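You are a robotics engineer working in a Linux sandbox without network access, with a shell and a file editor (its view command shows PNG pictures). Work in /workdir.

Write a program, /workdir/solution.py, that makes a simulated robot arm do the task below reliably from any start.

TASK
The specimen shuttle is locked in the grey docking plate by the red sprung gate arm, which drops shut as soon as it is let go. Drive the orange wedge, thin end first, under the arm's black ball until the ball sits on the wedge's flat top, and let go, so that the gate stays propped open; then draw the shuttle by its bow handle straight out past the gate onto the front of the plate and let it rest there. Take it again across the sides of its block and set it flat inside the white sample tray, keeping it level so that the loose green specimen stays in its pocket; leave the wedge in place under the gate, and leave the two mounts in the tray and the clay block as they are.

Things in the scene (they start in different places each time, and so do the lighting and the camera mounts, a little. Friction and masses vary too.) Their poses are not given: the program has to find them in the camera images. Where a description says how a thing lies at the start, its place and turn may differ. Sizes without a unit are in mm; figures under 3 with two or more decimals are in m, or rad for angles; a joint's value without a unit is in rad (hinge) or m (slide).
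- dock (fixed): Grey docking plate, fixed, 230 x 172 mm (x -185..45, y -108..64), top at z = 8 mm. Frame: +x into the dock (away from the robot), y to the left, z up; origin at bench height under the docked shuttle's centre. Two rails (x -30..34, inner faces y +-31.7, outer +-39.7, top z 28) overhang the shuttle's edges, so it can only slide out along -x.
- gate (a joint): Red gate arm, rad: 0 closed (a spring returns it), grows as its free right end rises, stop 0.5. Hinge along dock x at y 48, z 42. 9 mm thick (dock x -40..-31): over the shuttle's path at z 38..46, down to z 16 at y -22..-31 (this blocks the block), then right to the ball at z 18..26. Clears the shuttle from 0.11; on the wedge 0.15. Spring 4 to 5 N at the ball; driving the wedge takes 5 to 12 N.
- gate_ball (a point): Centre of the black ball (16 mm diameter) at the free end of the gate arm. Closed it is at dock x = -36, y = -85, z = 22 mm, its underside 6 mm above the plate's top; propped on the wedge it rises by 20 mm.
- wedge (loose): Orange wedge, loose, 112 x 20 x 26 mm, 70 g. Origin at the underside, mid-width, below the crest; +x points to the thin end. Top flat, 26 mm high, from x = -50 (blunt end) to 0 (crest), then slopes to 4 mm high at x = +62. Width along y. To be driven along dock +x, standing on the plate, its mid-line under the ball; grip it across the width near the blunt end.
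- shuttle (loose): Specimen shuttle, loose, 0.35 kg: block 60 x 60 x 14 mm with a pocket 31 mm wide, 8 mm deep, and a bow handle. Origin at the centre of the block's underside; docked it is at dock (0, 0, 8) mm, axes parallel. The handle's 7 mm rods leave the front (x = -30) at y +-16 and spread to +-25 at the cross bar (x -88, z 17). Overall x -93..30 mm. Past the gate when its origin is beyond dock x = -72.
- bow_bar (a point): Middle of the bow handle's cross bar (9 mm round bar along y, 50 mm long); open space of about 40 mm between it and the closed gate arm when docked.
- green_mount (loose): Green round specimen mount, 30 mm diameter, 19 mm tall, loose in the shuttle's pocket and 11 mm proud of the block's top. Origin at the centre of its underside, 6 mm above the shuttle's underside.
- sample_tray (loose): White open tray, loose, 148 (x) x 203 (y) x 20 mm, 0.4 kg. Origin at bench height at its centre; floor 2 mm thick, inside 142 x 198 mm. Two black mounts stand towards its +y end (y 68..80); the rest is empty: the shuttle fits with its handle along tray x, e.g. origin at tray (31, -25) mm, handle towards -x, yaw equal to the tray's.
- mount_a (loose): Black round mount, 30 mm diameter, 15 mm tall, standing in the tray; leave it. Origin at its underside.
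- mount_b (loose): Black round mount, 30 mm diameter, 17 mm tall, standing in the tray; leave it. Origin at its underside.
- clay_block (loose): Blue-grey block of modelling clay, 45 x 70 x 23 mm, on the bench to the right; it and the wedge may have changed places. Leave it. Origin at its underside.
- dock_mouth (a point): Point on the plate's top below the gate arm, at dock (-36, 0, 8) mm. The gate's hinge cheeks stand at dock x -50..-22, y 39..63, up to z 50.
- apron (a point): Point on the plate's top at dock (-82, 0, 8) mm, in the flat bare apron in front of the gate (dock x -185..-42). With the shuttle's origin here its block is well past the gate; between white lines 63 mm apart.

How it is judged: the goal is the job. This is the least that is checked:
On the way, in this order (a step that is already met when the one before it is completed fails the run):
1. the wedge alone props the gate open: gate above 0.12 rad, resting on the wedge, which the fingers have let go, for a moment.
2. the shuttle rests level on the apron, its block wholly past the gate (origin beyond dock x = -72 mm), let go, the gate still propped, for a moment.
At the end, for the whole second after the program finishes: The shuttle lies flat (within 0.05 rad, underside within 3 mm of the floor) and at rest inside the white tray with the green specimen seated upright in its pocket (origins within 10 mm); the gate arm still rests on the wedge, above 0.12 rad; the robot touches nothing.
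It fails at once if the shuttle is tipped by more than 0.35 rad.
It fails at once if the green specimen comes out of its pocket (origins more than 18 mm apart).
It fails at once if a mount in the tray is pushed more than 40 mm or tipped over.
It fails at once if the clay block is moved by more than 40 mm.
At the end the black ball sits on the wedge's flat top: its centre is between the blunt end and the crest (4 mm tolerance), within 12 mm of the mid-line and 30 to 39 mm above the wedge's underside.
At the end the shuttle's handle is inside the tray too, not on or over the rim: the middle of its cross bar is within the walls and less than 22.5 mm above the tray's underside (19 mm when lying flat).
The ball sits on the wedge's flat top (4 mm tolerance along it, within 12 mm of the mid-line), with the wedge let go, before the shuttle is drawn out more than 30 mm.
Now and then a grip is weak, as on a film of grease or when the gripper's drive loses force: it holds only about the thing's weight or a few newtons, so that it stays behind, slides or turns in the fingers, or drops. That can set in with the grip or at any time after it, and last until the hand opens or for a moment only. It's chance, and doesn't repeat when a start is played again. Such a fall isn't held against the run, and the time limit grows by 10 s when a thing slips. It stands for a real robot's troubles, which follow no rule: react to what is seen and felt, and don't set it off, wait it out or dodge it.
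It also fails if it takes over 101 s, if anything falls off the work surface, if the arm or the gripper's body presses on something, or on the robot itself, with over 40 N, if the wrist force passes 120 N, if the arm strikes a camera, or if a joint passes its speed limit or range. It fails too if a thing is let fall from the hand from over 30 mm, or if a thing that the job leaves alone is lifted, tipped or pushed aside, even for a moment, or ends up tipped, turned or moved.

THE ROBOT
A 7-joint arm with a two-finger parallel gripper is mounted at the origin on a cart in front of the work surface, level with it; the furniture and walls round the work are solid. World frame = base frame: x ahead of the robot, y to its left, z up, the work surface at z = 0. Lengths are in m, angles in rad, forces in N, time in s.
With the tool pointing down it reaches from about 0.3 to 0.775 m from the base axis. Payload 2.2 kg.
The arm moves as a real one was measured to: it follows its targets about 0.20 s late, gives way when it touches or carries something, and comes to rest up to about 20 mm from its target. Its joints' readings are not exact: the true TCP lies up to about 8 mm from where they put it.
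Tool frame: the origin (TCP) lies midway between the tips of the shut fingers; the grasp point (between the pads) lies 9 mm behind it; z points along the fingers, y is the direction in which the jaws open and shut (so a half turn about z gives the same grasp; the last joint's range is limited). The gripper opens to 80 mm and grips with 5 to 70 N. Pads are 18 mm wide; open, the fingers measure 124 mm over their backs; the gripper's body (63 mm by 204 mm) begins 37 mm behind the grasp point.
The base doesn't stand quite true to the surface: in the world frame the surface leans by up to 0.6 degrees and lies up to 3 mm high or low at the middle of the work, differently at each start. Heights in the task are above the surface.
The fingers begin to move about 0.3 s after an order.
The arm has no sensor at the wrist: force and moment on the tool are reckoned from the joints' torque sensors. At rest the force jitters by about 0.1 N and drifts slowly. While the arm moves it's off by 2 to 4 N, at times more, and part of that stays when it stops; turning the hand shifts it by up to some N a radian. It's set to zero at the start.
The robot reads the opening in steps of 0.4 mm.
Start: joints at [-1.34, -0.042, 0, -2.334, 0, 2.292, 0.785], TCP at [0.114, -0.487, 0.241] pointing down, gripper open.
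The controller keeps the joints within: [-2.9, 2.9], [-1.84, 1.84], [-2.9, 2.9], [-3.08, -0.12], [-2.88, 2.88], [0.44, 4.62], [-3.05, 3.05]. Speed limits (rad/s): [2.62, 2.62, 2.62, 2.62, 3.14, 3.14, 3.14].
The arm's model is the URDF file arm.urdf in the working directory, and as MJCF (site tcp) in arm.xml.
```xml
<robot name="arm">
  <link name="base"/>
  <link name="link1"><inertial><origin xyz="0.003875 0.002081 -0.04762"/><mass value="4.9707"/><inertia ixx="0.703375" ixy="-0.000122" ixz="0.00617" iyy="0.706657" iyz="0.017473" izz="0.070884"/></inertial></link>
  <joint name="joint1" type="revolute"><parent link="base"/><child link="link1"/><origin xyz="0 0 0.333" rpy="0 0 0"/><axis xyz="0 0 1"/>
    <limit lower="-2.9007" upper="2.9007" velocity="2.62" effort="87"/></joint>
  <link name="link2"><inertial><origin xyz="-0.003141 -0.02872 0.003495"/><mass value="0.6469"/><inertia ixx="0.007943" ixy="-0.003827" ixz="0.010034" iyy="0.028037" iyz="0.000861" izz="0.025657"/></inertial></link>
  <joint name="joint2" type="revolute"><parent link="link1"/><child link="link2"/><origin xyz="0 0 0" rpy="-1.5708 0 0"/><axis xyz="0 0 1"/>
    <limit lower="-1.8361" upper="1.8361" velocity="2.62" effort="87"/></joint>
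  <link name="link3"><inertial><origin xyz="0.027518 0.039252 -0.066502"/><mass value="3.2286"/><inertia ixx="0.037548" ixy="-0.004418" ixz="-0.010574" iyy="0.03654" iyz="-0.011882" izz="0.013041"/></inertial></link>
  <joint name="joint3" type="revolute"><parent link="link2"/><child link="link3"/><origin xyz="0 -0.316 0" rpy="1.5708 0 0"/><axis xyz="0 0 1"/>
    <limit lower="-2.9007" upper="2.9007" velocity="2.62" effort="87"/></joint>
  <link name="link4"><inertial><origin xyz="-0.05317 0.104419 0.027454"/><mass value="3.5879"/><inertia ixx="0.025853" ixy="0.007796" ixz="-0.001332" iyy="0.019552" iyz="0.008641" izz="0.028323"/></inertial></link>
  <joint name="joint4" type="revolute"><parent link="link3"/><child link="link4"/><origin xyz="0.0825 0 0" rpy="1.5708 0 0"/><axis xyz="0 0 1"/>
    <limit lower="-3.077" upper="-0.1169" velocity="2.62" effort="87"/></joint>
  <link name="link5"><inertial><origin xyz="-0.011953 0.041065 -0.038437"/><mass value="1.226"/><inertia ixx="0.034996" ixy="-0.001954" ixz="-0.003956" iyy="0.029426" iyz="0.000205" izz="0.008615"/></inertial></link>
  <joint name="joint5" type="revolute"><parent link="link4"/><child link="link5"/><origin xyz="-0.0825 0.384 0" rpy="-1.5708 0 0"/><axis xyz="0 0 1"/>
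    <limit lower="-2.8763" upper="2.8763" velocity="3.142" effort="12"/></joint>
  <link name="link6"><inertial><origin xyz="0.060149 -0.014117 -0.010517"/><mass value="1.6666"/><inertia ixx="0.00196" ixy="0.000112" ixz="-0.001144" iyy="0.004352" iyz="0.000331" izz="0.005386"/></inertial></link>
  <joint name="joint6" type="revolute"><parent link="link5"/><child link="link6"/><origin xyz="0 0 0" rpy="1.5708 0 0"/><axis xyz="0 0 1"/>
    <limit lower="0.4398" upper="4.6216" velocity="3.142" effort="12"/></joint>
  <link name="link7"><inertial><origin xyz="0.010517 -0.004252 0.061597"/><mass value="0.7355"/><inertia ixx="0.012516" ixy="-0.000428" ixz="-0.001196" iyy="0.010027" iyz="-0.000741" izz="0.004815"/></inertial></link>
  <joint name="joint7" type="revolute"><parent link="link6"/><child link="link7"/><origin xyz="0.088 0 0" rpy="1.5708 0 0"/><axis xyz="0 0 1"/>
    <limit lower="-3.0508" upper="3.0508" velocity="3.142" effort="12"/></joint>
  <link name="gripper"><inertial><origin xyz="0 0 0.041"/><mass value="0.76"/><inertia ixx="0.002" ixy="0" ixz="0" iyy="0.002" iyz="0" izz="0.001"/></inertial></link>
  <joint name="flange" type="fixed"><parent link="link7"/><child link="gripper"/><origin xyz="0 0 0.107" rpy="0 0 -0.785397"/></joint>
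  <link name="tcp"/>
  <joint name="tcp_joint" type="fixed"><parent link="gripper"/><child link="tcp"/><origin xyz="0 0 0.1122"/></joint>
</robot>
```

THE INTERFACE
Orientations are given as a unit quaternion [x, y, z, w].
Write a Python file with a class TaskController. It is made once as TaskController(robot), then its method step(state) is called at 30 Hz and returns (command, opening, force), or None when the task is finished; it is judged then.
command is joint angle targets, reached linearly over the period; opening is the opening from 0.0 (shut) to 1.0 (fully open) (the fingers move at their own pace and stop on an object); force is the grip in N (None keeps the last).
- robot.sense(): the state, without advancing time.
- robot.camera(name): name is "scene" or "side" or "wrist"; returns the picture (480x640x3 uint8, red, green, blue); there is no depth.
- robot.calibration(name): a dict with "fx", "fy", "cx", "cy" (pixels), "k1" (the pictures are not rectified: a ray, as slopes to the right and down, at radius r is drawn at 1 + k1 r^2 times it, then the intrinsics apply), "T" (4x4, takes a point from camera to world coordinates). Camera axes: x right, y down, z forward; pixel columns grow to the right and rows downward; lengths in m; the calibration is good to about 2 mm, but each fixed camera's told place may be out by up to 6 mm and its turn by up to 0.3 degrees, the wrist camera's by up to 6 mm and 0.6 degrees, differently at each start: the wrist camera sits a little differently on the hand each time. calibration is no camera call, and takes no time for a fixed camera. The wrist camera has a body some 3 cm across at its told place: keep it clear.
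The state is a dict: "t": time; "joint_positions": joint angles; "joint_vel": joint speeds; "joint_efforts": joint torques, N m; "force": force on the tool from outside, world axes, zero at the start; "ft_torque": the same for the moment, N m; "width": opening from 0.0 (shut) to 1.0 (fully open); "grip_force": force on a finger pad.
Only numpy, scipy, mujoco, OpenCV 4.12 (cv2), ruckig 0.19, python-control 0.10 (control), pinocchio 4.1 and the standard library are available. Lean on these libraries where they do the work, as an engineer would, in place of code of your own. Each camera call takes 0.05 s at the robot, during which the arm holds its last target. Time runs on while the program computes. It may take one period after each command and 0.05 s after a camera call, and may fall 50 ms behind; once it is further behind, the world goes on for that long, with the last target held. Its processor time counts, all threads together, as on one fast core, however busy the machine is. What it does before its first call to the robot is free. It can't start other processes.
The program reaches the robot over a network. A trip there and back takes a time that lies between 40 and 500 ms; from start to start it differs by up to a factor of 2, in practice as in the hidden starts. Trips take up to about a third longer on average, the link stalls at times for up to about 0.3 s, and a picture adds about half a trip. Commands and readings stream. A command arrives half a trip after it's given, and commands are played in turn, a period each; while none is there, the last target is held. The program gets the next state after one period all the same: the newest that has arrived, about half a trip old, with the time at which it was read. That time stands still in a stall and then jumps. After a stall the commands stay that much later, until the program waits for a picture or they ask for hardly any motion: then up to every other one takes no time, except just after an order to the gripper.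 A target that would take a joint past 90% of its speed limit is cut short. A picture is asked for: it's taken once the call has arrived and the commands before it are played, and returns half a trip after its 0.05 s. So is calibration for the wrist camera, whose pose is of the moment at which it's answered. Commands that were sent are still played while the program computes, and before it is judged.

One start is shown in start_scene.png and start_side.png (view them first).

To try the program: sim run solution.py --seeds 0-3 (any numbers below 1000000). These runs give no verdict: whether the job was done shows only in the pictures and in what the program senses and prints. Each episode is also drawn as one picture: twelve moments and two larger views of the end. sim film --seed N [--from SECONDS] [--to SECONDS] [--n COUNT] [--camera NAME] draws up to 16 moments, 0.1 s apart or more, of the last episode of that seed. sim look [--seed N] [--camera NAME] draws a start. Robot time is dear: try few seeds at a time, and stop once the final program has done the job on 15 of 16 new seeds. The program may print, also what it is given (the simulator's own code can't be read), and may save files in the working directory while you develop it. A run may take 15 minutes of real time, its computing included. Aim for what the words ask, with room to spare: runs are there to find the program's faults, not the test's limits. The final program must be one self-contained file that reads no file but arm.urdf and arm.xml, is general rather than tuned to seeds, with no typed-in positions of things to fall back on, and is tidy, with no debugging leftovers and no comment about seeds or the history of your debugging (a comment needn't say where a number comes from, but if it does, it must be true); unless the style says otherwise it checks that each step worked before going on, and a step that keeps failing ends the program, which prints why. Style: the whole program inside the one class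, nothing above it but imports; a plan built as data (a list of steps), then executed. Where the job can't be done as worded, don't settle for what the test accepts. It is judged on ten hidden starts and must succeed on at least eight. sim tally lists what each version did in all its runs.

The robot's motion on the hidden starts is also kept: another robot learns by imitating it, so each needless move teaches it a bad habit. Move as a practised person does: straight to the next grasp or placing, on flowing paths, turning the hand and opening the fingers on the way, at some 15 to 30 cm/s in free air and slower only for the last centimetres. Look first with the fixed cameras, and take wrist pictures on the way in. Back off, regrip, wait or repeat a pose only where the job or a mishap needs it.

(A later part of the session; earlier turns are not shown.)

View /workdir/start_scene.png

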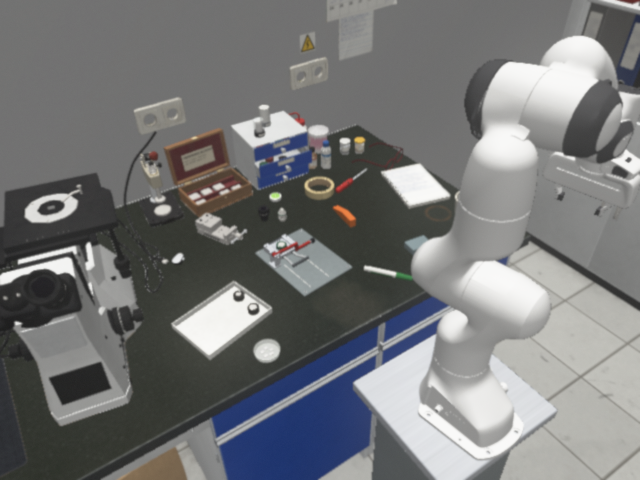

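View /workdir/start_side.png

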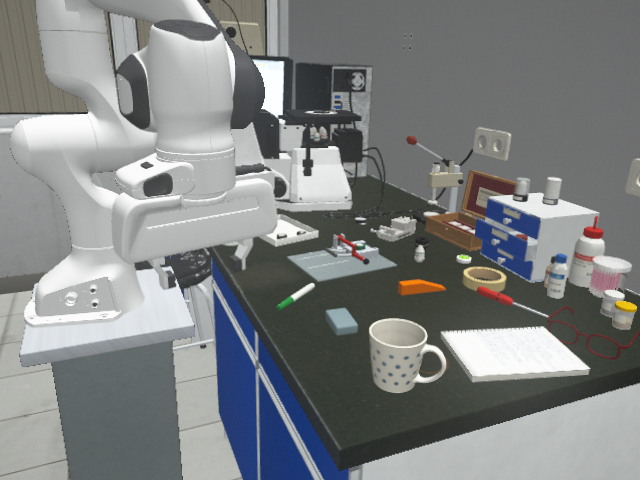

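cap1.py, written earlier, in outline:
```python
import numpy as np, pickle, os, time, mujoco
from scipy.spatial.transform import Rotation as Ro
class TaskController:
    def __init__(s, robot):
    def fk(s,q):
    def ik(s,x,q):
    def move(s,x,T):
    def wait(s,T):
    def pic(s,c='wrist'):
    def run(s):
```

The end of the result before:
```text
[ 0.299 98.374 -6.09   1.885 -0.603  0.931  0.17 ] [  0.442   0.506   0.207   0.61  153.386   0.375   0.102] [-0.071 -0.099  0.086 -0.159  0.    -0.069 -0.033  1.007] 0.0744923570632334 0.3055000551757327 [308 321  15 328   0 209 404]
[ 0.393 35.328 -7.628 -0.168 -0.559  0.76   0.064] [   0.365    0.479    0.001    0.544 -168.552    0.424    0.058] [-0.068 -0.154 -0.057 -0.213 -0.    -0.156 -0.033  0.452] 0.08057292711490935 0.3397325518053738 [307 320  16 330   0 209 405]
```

```bash
cd /workdir; cat >> fit.py <<'E'
    E=I(tt,t,np.array([l[0]['joint_efforts'] for l in log]))-G
    import matplotlib; matplotlib.use('Agg'); import matplotlib.pyplot as plt
    fig,a=plt.subplots(7,2,figsize=(20,16))
    for j in range(7):
        a[j,0].plot(tt,E[:,j]);a[j,0].plot(tt,tau[:,j]);a[j,0].plot(tt,V[:,j]);a[j,0].grid()
        best=[]
        for d in np.arange(.05,.45,.01):
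            e=I(tt-d,tc,qc)-Q;k=mv[:,j]
            if k.sum()<30: continue
            X=np.c_[V[:,j],A[:,j],np.sign(V[:,j]),np.ones(len(V))][k]
            w=np.linalg.lstsq(X,e[k,j],rcond=None)[0];best.append((np.std(X@w-e[k,j]),d,w))
        if best: print(j,min(best,key=lambda b:b[0]))
        e=I(tt-.2,tc,qc)-Q;a[j,1].plot(V[:,j],e[:,j],'.-');a[j,1].grid();a[j,1].set_xlim(-.4,.4);a[j,1].set_ylim(-.12,.12)
    plt.tight_layout();plt.savefig('d.png',dpi=90)
E
python fit.py
```

View /workdir/d.png

```text
[ 0.299 98.374 -6.09   1.885 -0.603  0.931  0.17 ] [  0.442   0.506   0.207   0.61  153.386   0.375   0.102] [-0.071 -0.099  0.086 -0.159  0.    -0.069 -0.033  1.007] 0.0744923570632334 0.3055000551757327 [308 321  15 328   0 209 404]
0 (np.float64(0.002616664606207627), np.float64(0.23000000000000004), array([0.127, 0.011, 0.008, 0.001]))
1 (np.float64(0.0036507073970803057), np.float64(0.26000000000000006), array([ 0.172,  0.011,  0.018, -0.012]))
3 (np.float64(0.00672351233990091), np.float64(0.27), array([ 0.173,  0.001,  0.019, -0.001]))
5 (np.float64(0.004254483116980411), np.float64(0.26000000000000006), array([ 0.094,  0.011,  0.022, -0.003]))
6 (np.float64(0.06381863293080181), np.float64(0.29000000000000004), array([ 0.166, -0.004, -0.009, -0.007]))
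[ 0.393 35.328 -7.628 -0.168 -0.559  0.76   0.064] [   0.365    0.479    0.001    0.544 -168.552    0.424    0.058] [-0.068 -0.154 -0.057 -0.213 -0.    -0.156 -0.033  0.452] 0.08057292711490935 0.3397325518053738 [307 320  16 330   0 209 405]
0 (np.float64(0.006425539969648399), np.float64(0.37000000000000005), array([0.074, 0.005, 0.008, 0.002]))
1 (np.float64(0.0042775490821833516), np.float64(0.32000000000000006), array([ 0.185,  0.015,  0.018, -0.012]))
3 (np.float64(0.007243649564627425), np.float64(0.36000000000000004), array([ 0.169,  0.001,  0.019, -0.001]))
5 (np.float64(0.004778816090304799), np.float64(0.35000000000000003), array([ 0.096,  0.012,  0.023, -0.005]))
6 (np.float64(0.05864937976414886), np.float64(0.38000000000000006), array([ 0.158, -0.004, -0.007, -0.013]))
```

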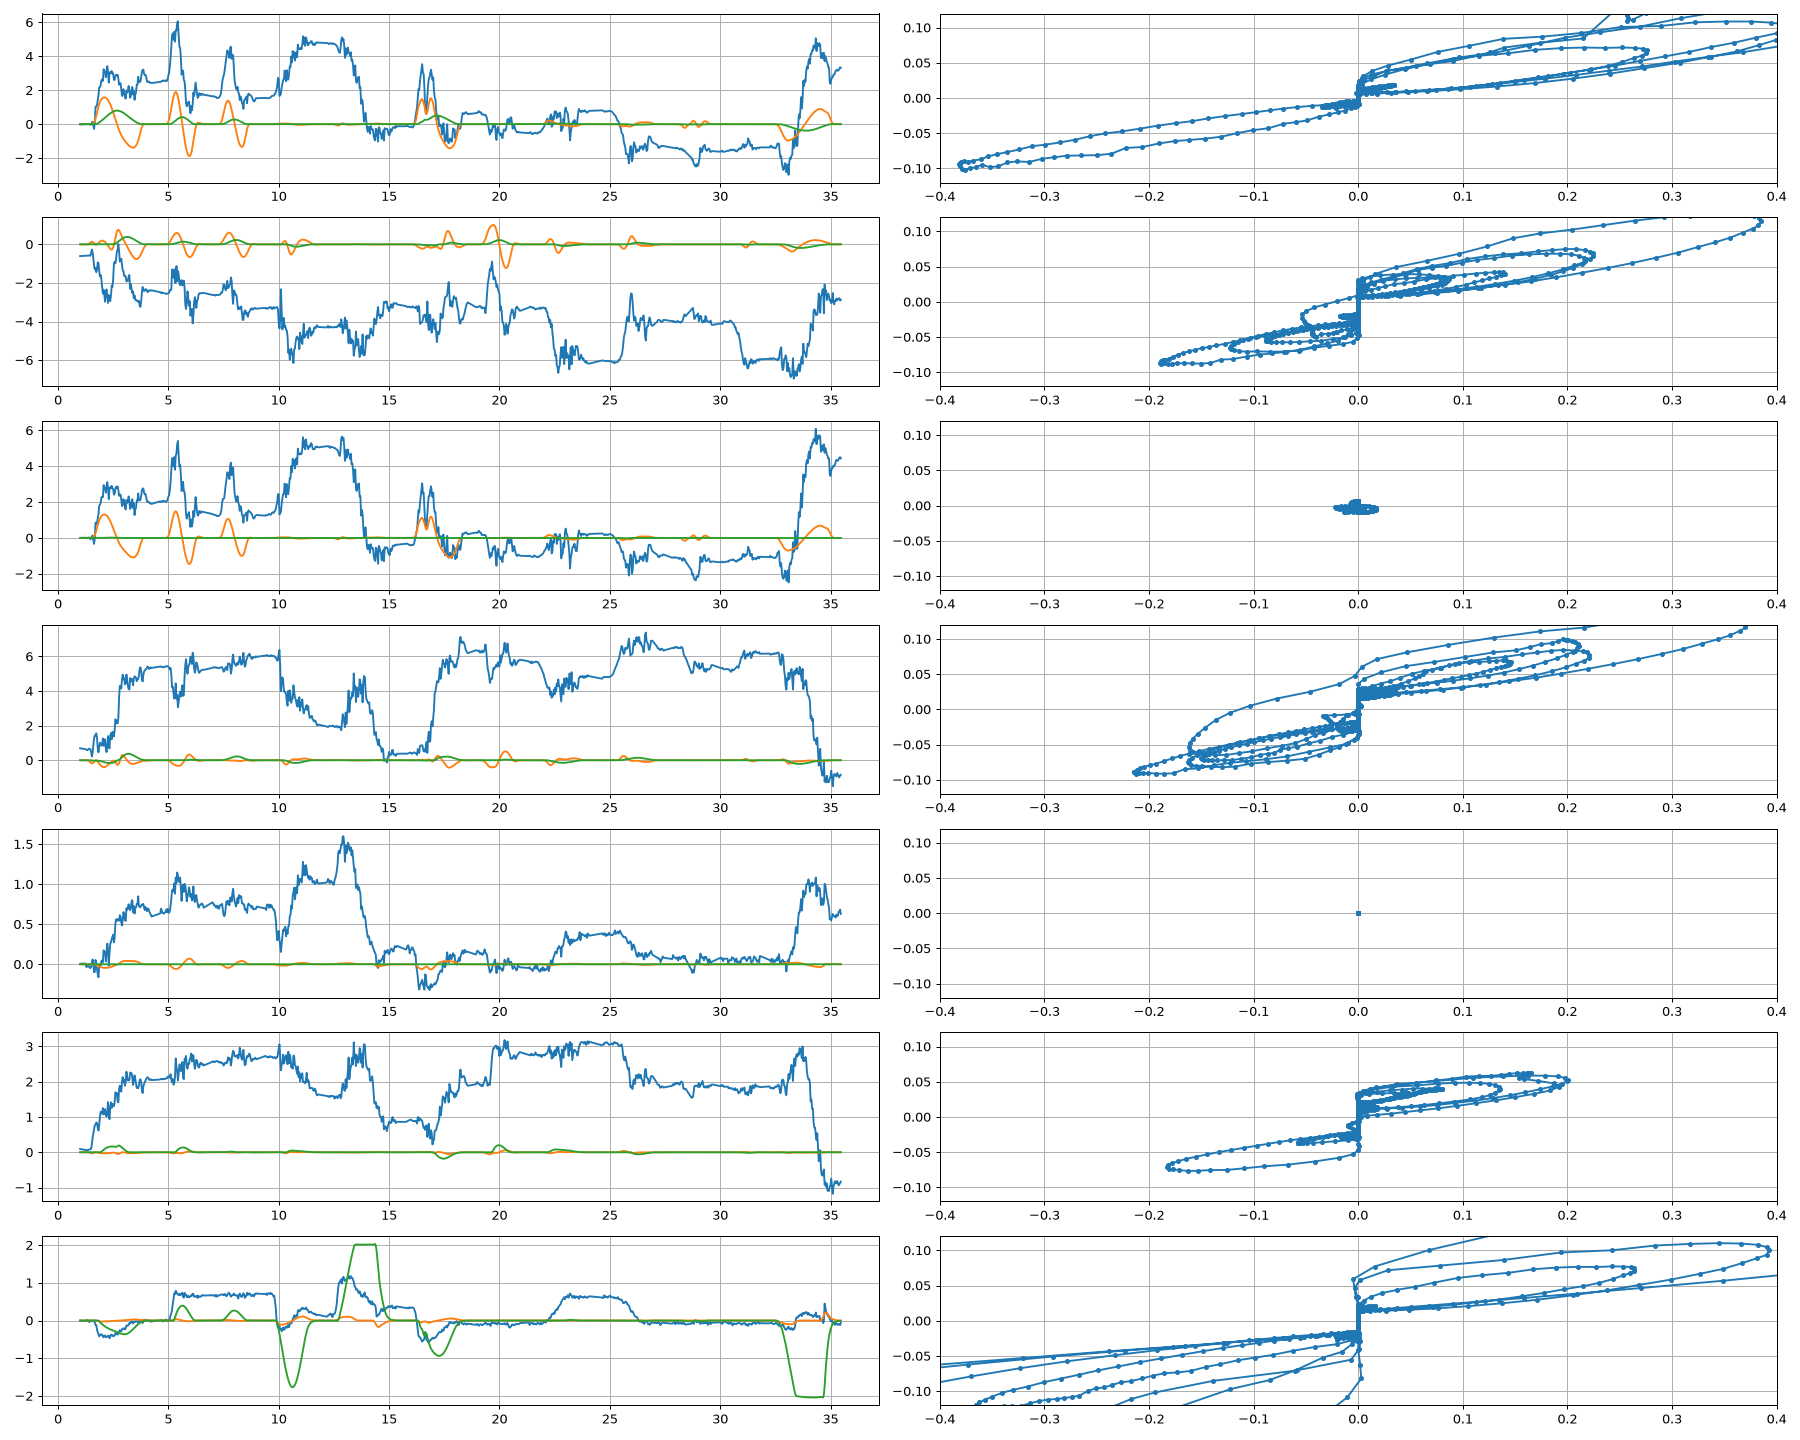

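```bash
cd /workdir; cat > fit2.py <<'E'
import pickle,glob,numpy as np,mujoco,sys
from scipy.optimize import least_squares
from scipy.signal import savgol_filter as sg
from cap1 import TaskController as C
np.set_printoptions(precision=3,suppress=True,linewidth=150)
c=C(None);S=[]
for f in sorted(glob.glob('data/s*')):
    log,p=pickle.load(open(f,'rb'))
    t=np.array([l[0]['t'] for l in log]);q=np.array([l[0]['joint_positions'] for l in log]);qc=np.array([l[1] for l in log]);v=np.array([l[0]['joint_vel'] for l in log])
    tc=t.copy()
    for x in p: tc[x[5]:x[5]+1]=x[3]['t']
    tt=np.arange(1,t[-1],1/30); I=lambda T,t,y:np.stack([np.interp(T,t,y[:,j]) for j in range(7)],1)
    Q=I(tt,t,q);V=sg(Q,7,3,1,1/30,axis=0);A=sg(Q,9,3,2,1/30,axis=0)
    J=np.array([c.fk(a)[2] for a in Q]);tau=[];G=[]
    for a,b,e in zip(Q,V,A):
        c.d.qpos[:]=a;c.d.qvel[:]=0;c.d.qacc[:]=0;mujoco.mj_inverse(c.m,c.d);g=c.d.qfrc_inverse.copy()
        c.d.qvel[:]=b;c.d.qacc[:]=e;mujoco.mj_inverse(c.m,c.d);tau.append(c.d.qfrc_inverse-g);G.append(g)
    tau=np.array(tau);G=np.array(G);mv=(np.abs(V)>.012)&(np.convolve(abs(V[:,6])>1.9,np.ones(31),'same')==0)[:,None]
    Jp=np.einsum('nij,nik->njk',J[:,:3],J[:,:3]);Jr=np.einsum('nij,nik->njk',J[:,3:],J[:,3:])
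    S.append((tt,tc,qc,Q,V,tau,mv,Jp,Jr,J))
Kq=np.array([40,30,50,25,35,25,10.]);Dq=np.array([4,6,5,5,3,2,1.])
for w in (10,.3):
  def res(x):
    o=[]
    for k,(tt,tc,qc,Q,V,tau,mv,Jp,Jr,J) in enumerate(S):
        e=I(tt-x[k],tc,qc)-Q
        K=x[2]*Jp+x[3]*Jr+np.diag(Kq*x[21:28]);D=x[4]*Jp+x[5]*Jr+np.diag(Dq*x[28:35])
        r=np.einsum('njk,nk->nj',K,e)-np.einsum('njk,nk->nj',D,V)-tau*x[6]-x[7:14]*np.sign(V)-x[14:21]-J[:,2]*x[35]
        o.append(r[mv])
    return np.r_[np.concatenate(o),x[14:21]*.5,(x[21:35]-1)*w,(x[6]-1)*100,(x[7:14]-.5)*.1]
  s=least_squares(res,np.r_[.25,.35,400,15,37,2,1,np.ones(7),np.zeros(7),np.ones(14),0],loss='soft_l1',f_scale=.1,x_scale='jac')
  x=s.x;print(x[:7],'\nfr',x[7:14],'\nb',x[14:21],x[35],'\nK',x[21:28]*Kq,'\nD',x[28:35]*Dq,np.median(abs(s.fun)),np.std(s.fun))
E
python fit2.py
```

```text
[ 0.198  0.279 62.365 -2.435  9.463 -0.412  0.451] 
fr [ 0.323  0.398 -0.205  0.088  0.5    0.178  0.038] 
b [ 0.059  0.344 -0.32  -0.301 -0.    -0.08  -0.012] 1.347691297325982 
K [26.811 19.07  49.907  1.57  35.    11.313  5.01 ] 
D [3.953 4.228 4.999 0.959 3.    1.999 0.934] 0.032810101249151735 1.0914580520434904
[ 0.131  0.215 24.595 -0.383  5.128 -0.038  0.222] 
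fr [ 0.094  0.126 -0.113  0.004  0.5    0.04   0.004] 
b [ 0.019  0.167 -0.089 -0.109 -0.    -0.018  0.007] 0.5396395033179175 
K [ 5.154  4.914  9.939 -0.709 35.     2.743  0.69 ] 
D [0.959 1.195 4.476 0.02  3.    0.702 0.117] 0.012063432338642967 1.4823368216262396
```

```bash
cd /workdir; sed -i 's/o.append(r\[mv\])/o.append((r\/np.einsum("njj->nj",K)*100)[mv])/; s/(x\[6\]-1)\*100/(x[6]-1)*w/; s/for w in (10,.3)/for w in (30,1)/' fit2.py; python fit2.py
```

```text
[  0.255   0.35  201.675  10.473  17.186   1.419   0.599] 
fr [0.504 0.754 0.069 0.662 0.5   0.626 0.284] 
b [ 0.109 -0.858 -0.248  0.585 -0.     0.259 -0.017] 0.8744160419272238 
K [39.921 30.037 50.02  23.324 35.    25.506  9.909] 
D [4.1   5.79  5.    5.008 3.    2.205 1.264] 0.10570804797431109 0.6651822615719879
[  0.253   0.35  362.532  13.599  30.797   1.795   0.945] 
fr [0.777 1.03  0.278 0.738 0.5   1.292 0.344] 
b [ 0.105 -1.155 -0.572  0.976  0.     0.332 -0.026] 1.6575968981387015 
K [ 55.218  33.669 157.791  19.395  35.     62.097  11.511] 
D [6.572 6.482 4.982 5.51  3.    6.901 1.576] 0.08434096471088777 0.5822054141121679
```

```bash
cd /workdir; python - <<'E'
src=open('fit2.py').read().split('for w in')[0]
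exec(src)
def res(x,full=False):
    o=[]
    for k,(tt,tc,qc,Q,V,tau,mv,Jp,Jr,J) in enumerate(S):
        e=I(tt-x[k],tc,qc)-Q
        Jl=J[:,:3]+np.cross(J[:,3:].transpose(0,2,1),[0,0,x[21]]).transpose(0,2,1);Jp=np.einsum('nij,nik->njk',Jl,Jl)
        K=x[2]*Jp+x[3]*Jr+np.diag(Kq);D=x[4]*Jp+x[5]*Jr+np.diag(Dq)
        r=np.einsum('njk,nk->nj',K,e)-np.einsum('njk,nk->nj',D,V)-tau*x[6]-x[7:14]*np.sign(V)-x[14:21]-J[:,2]*x[22]-V*x[23:30]
        o.append((r/np.einsum("njj->nj",K)*100)[mv])
    return np.r_[np.concatenate(o),x[14:21]*.5,(x[7:14]-.5)*.1,x[23:30]*.5]
for z in (0,.11):
  s=least_squares(res,np.r_[.25,.35,400,15,37,2,1,np.ones(7),np.zeros(7),z,0,np.zeros(7)],loss='soft_l1',f_scale=.1,x_scale='jac')
  x=s.x;print(x[:7],'\nfr',x[7:14],'\nb',x[14:21],x[21:],np.median(abs(s.fun)),np.std(s.fun))
E
```

```text
[  0.254   0.35  412.442  15.61   37.445   1.996   0.938] 
fr [0.75  1.157 0.214 0.799 0.5   0.606 0.349] 
b [ 0.094 -1.451 -0.254  0.941 -0.     0.322 -0.024] [ 0.11   1.123  0.384  0.98  -0.001  0.878  0.     0.438  0.421] 0.06055825364120809 0.5980770173843074
[  0.255   0.35  407.18   15.537  36.432   2.012   0.92 ] 
fr [0.744 1.145 0.232 0.8   0.5   0.604 0.351] 
b [ 0.093 -1.693 -0.234  1.095  0.     0.357 -0.021] [ 0.11   0.67   0.409  1.039 -0.001  0.862  0.     0.421  0.375] 0.06098234281099391 0.6038456496495437
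```

```bash
cd /workdir; python -c "
import pickle,glob,cv2,numpy as np
D=[pickle.load(open(f,'rb')) for f in sorted(glob.glob('data/f*'))]
o=[cv2.resize(d['wrist'][0][320:],None,fx=1.5,fy=1.5) for d in D]
cv2.imwrite('m.png',np.vstack([np.hstack(o[i:i+2]) for i in range(0,12,2)])[...,::-1])
log,p=pickle.load(open(sorted(glob.glob('data/s*'))[0],'rb'))
g=lambda a:(255*(a/255.)**.7).astype(np.uint8)
o=[cv2.resize(g(p[i][1][330:,0:560]),None,fx=3.5,fy=3.5,interpolation=cv2.INTER_CUBIC) for i in (5,6,7,14)]
cv2.imwrite('m2.png',np.vstack(o)[...,::-1])
"
```

View /workdir/m.png

View /workdir/m2.png

View /workdir/w1.png

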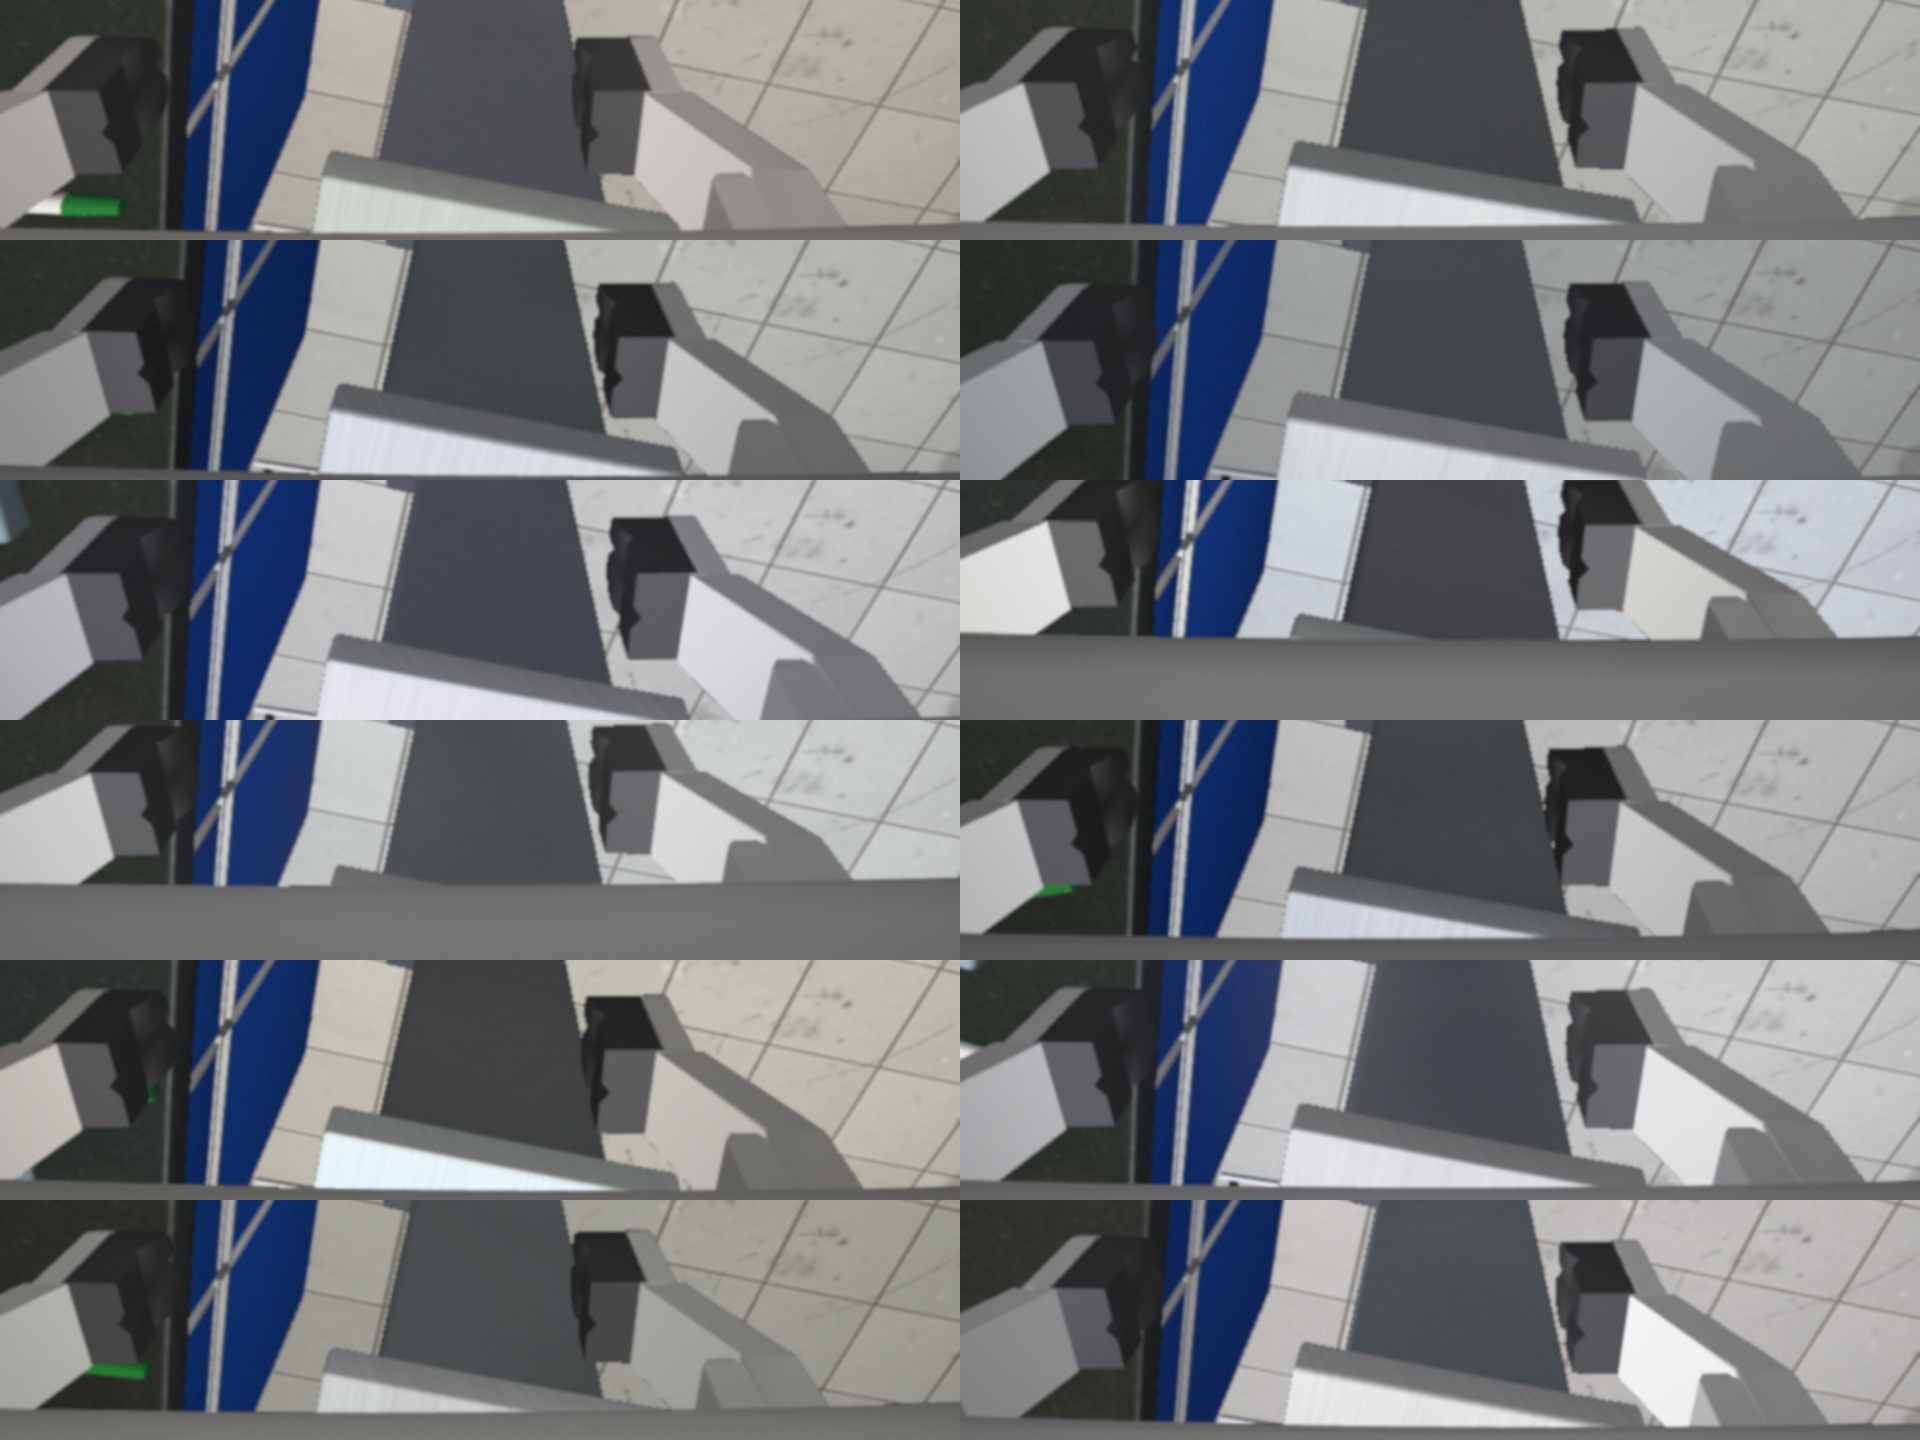

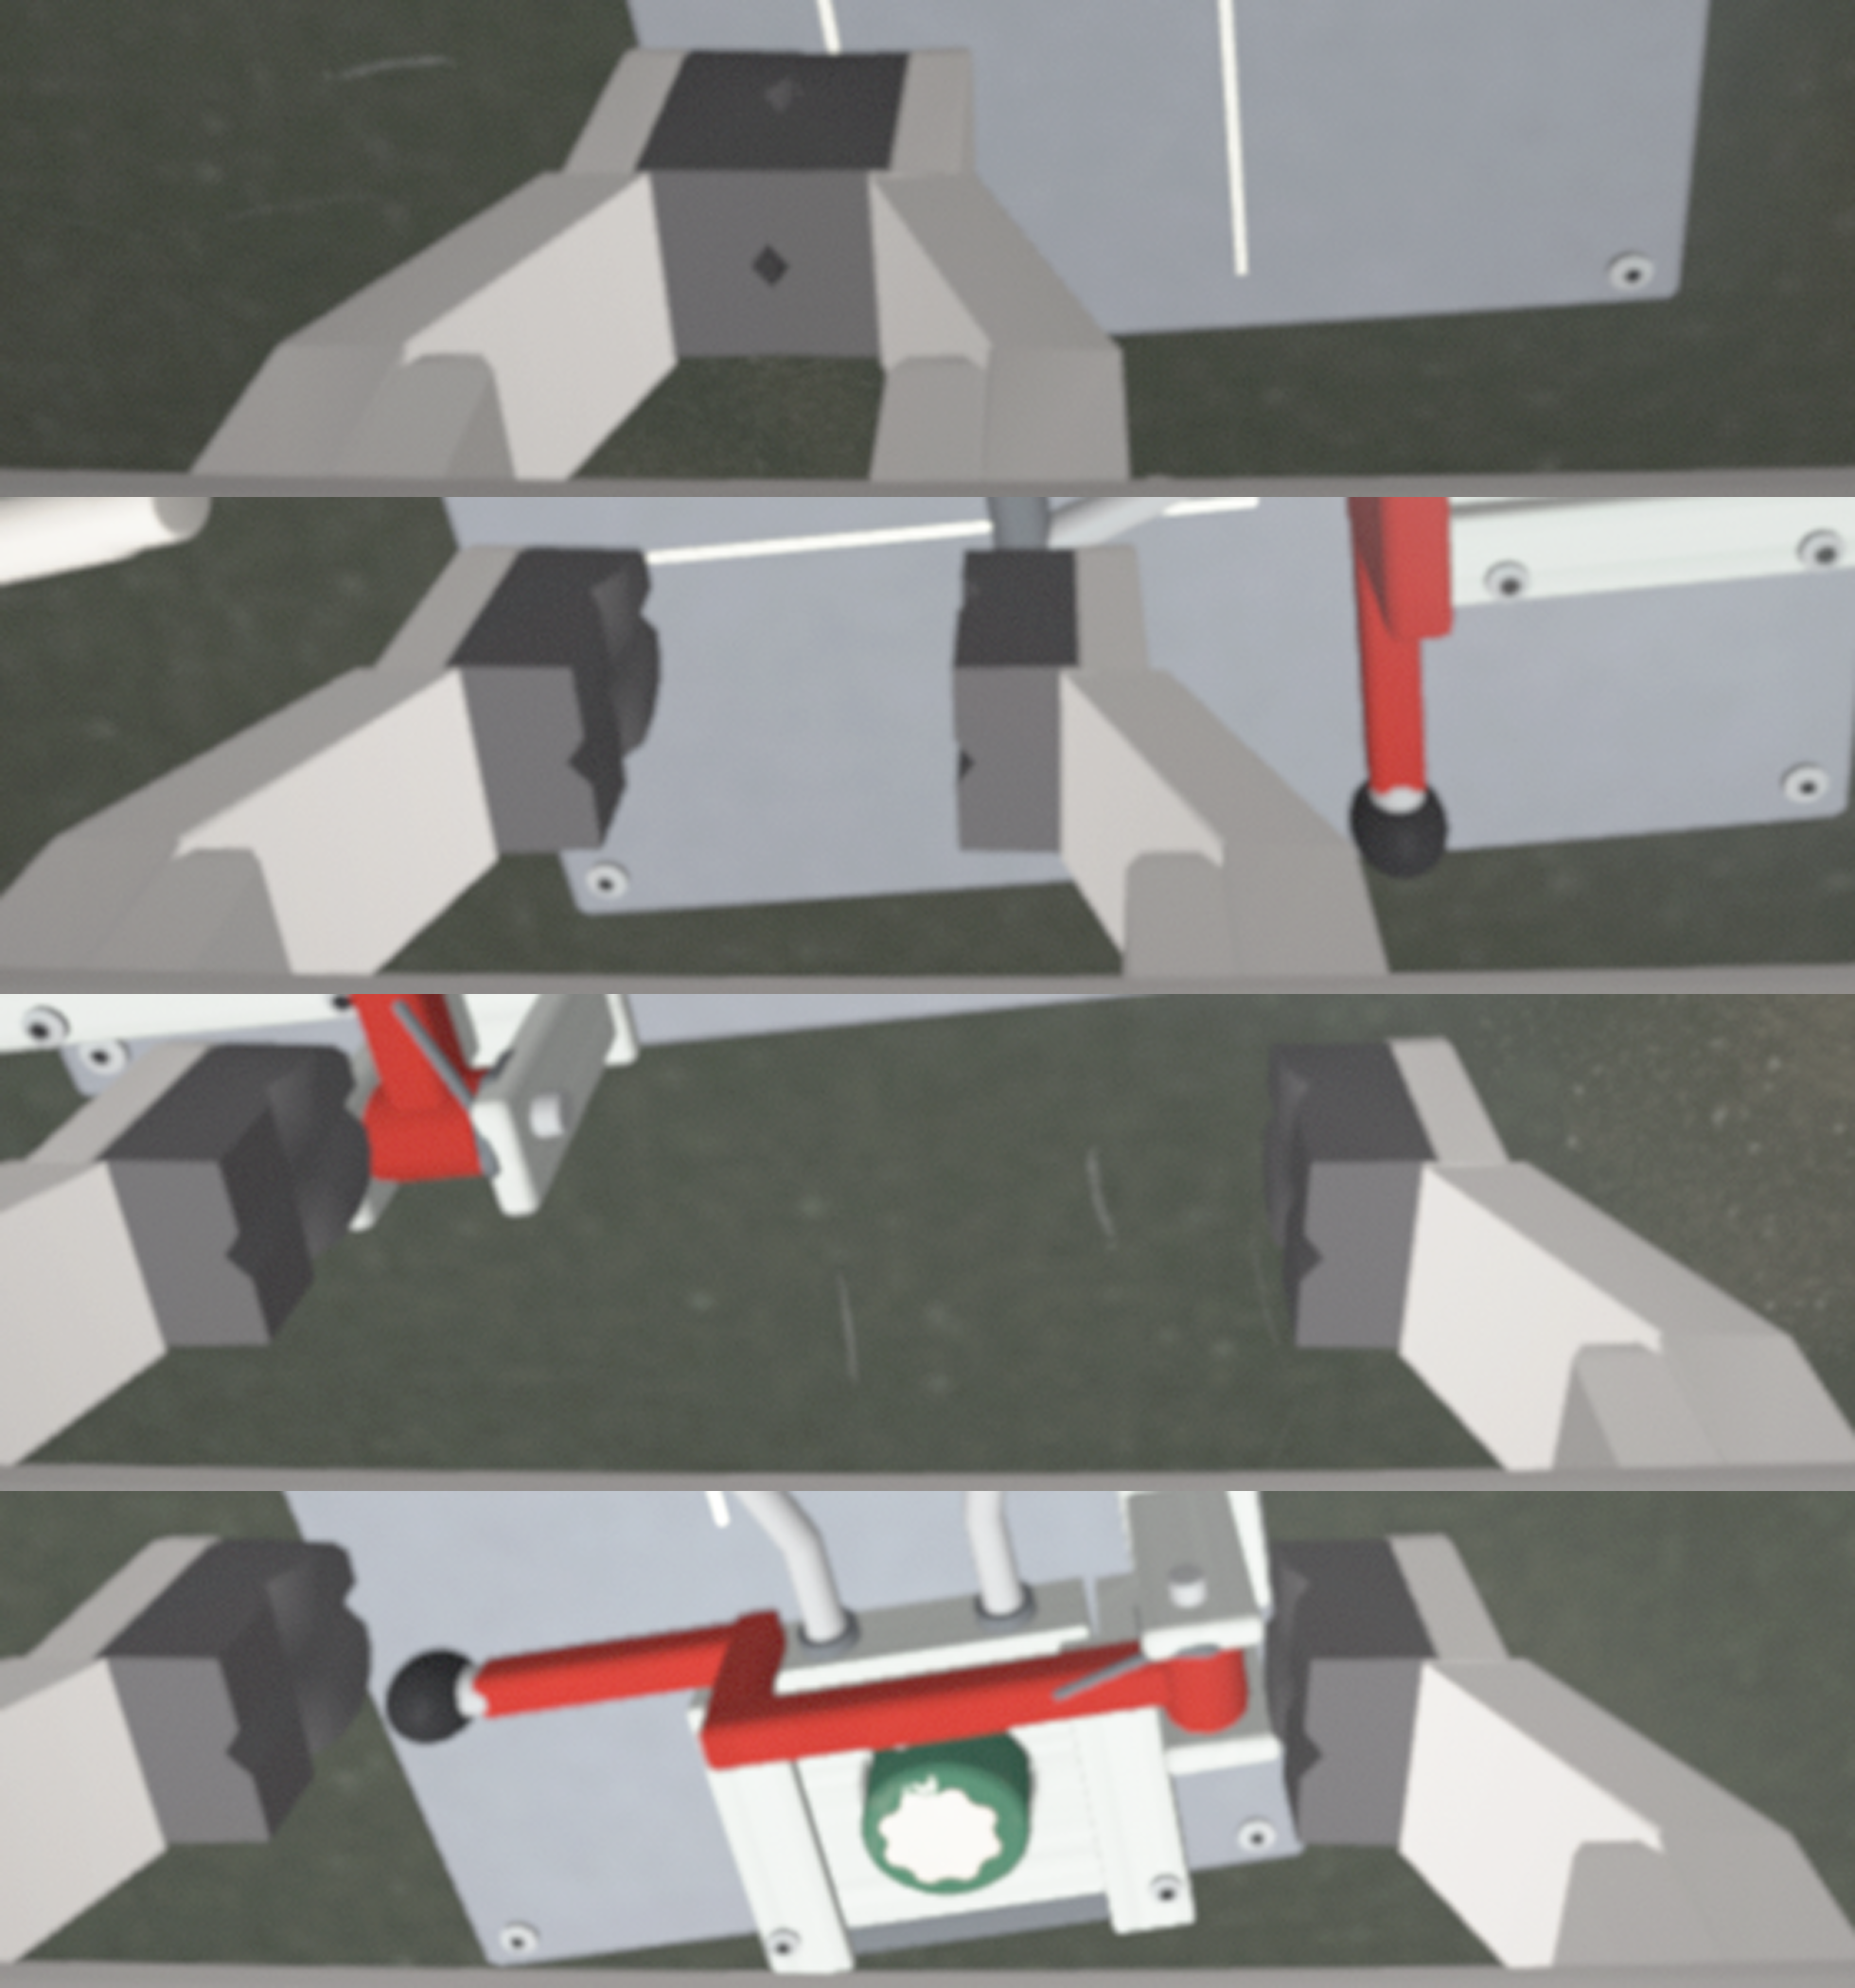

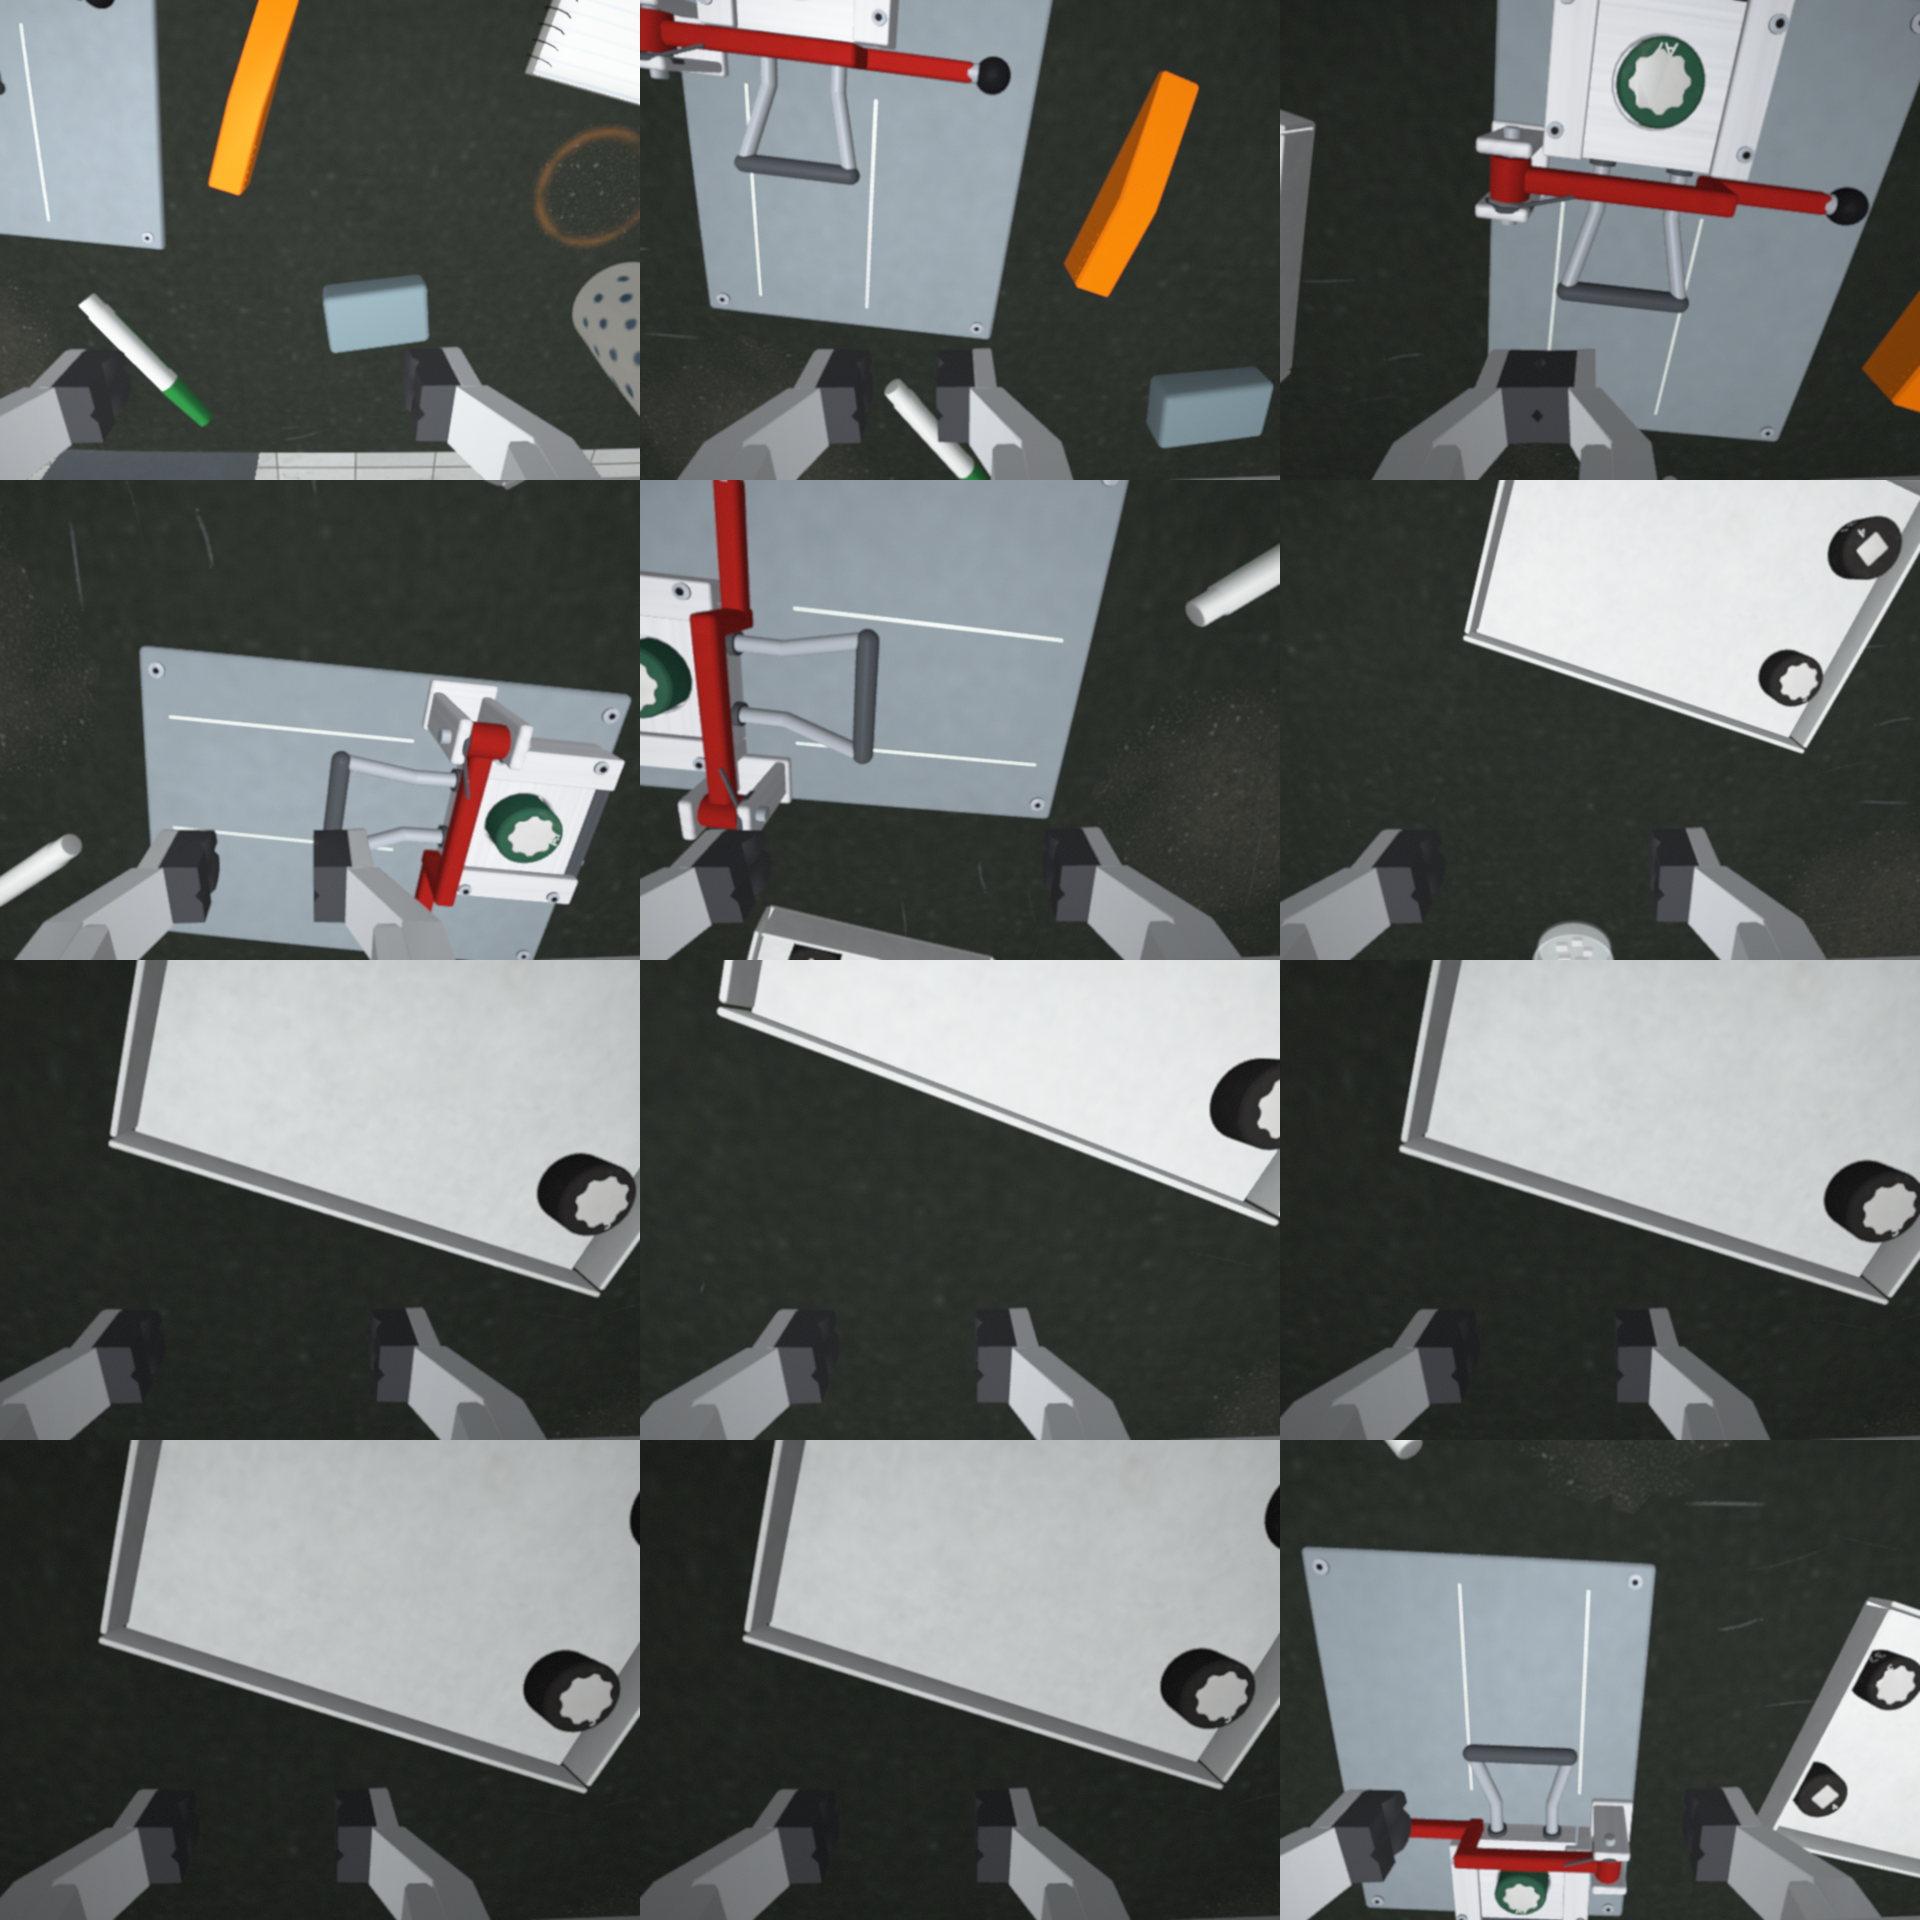

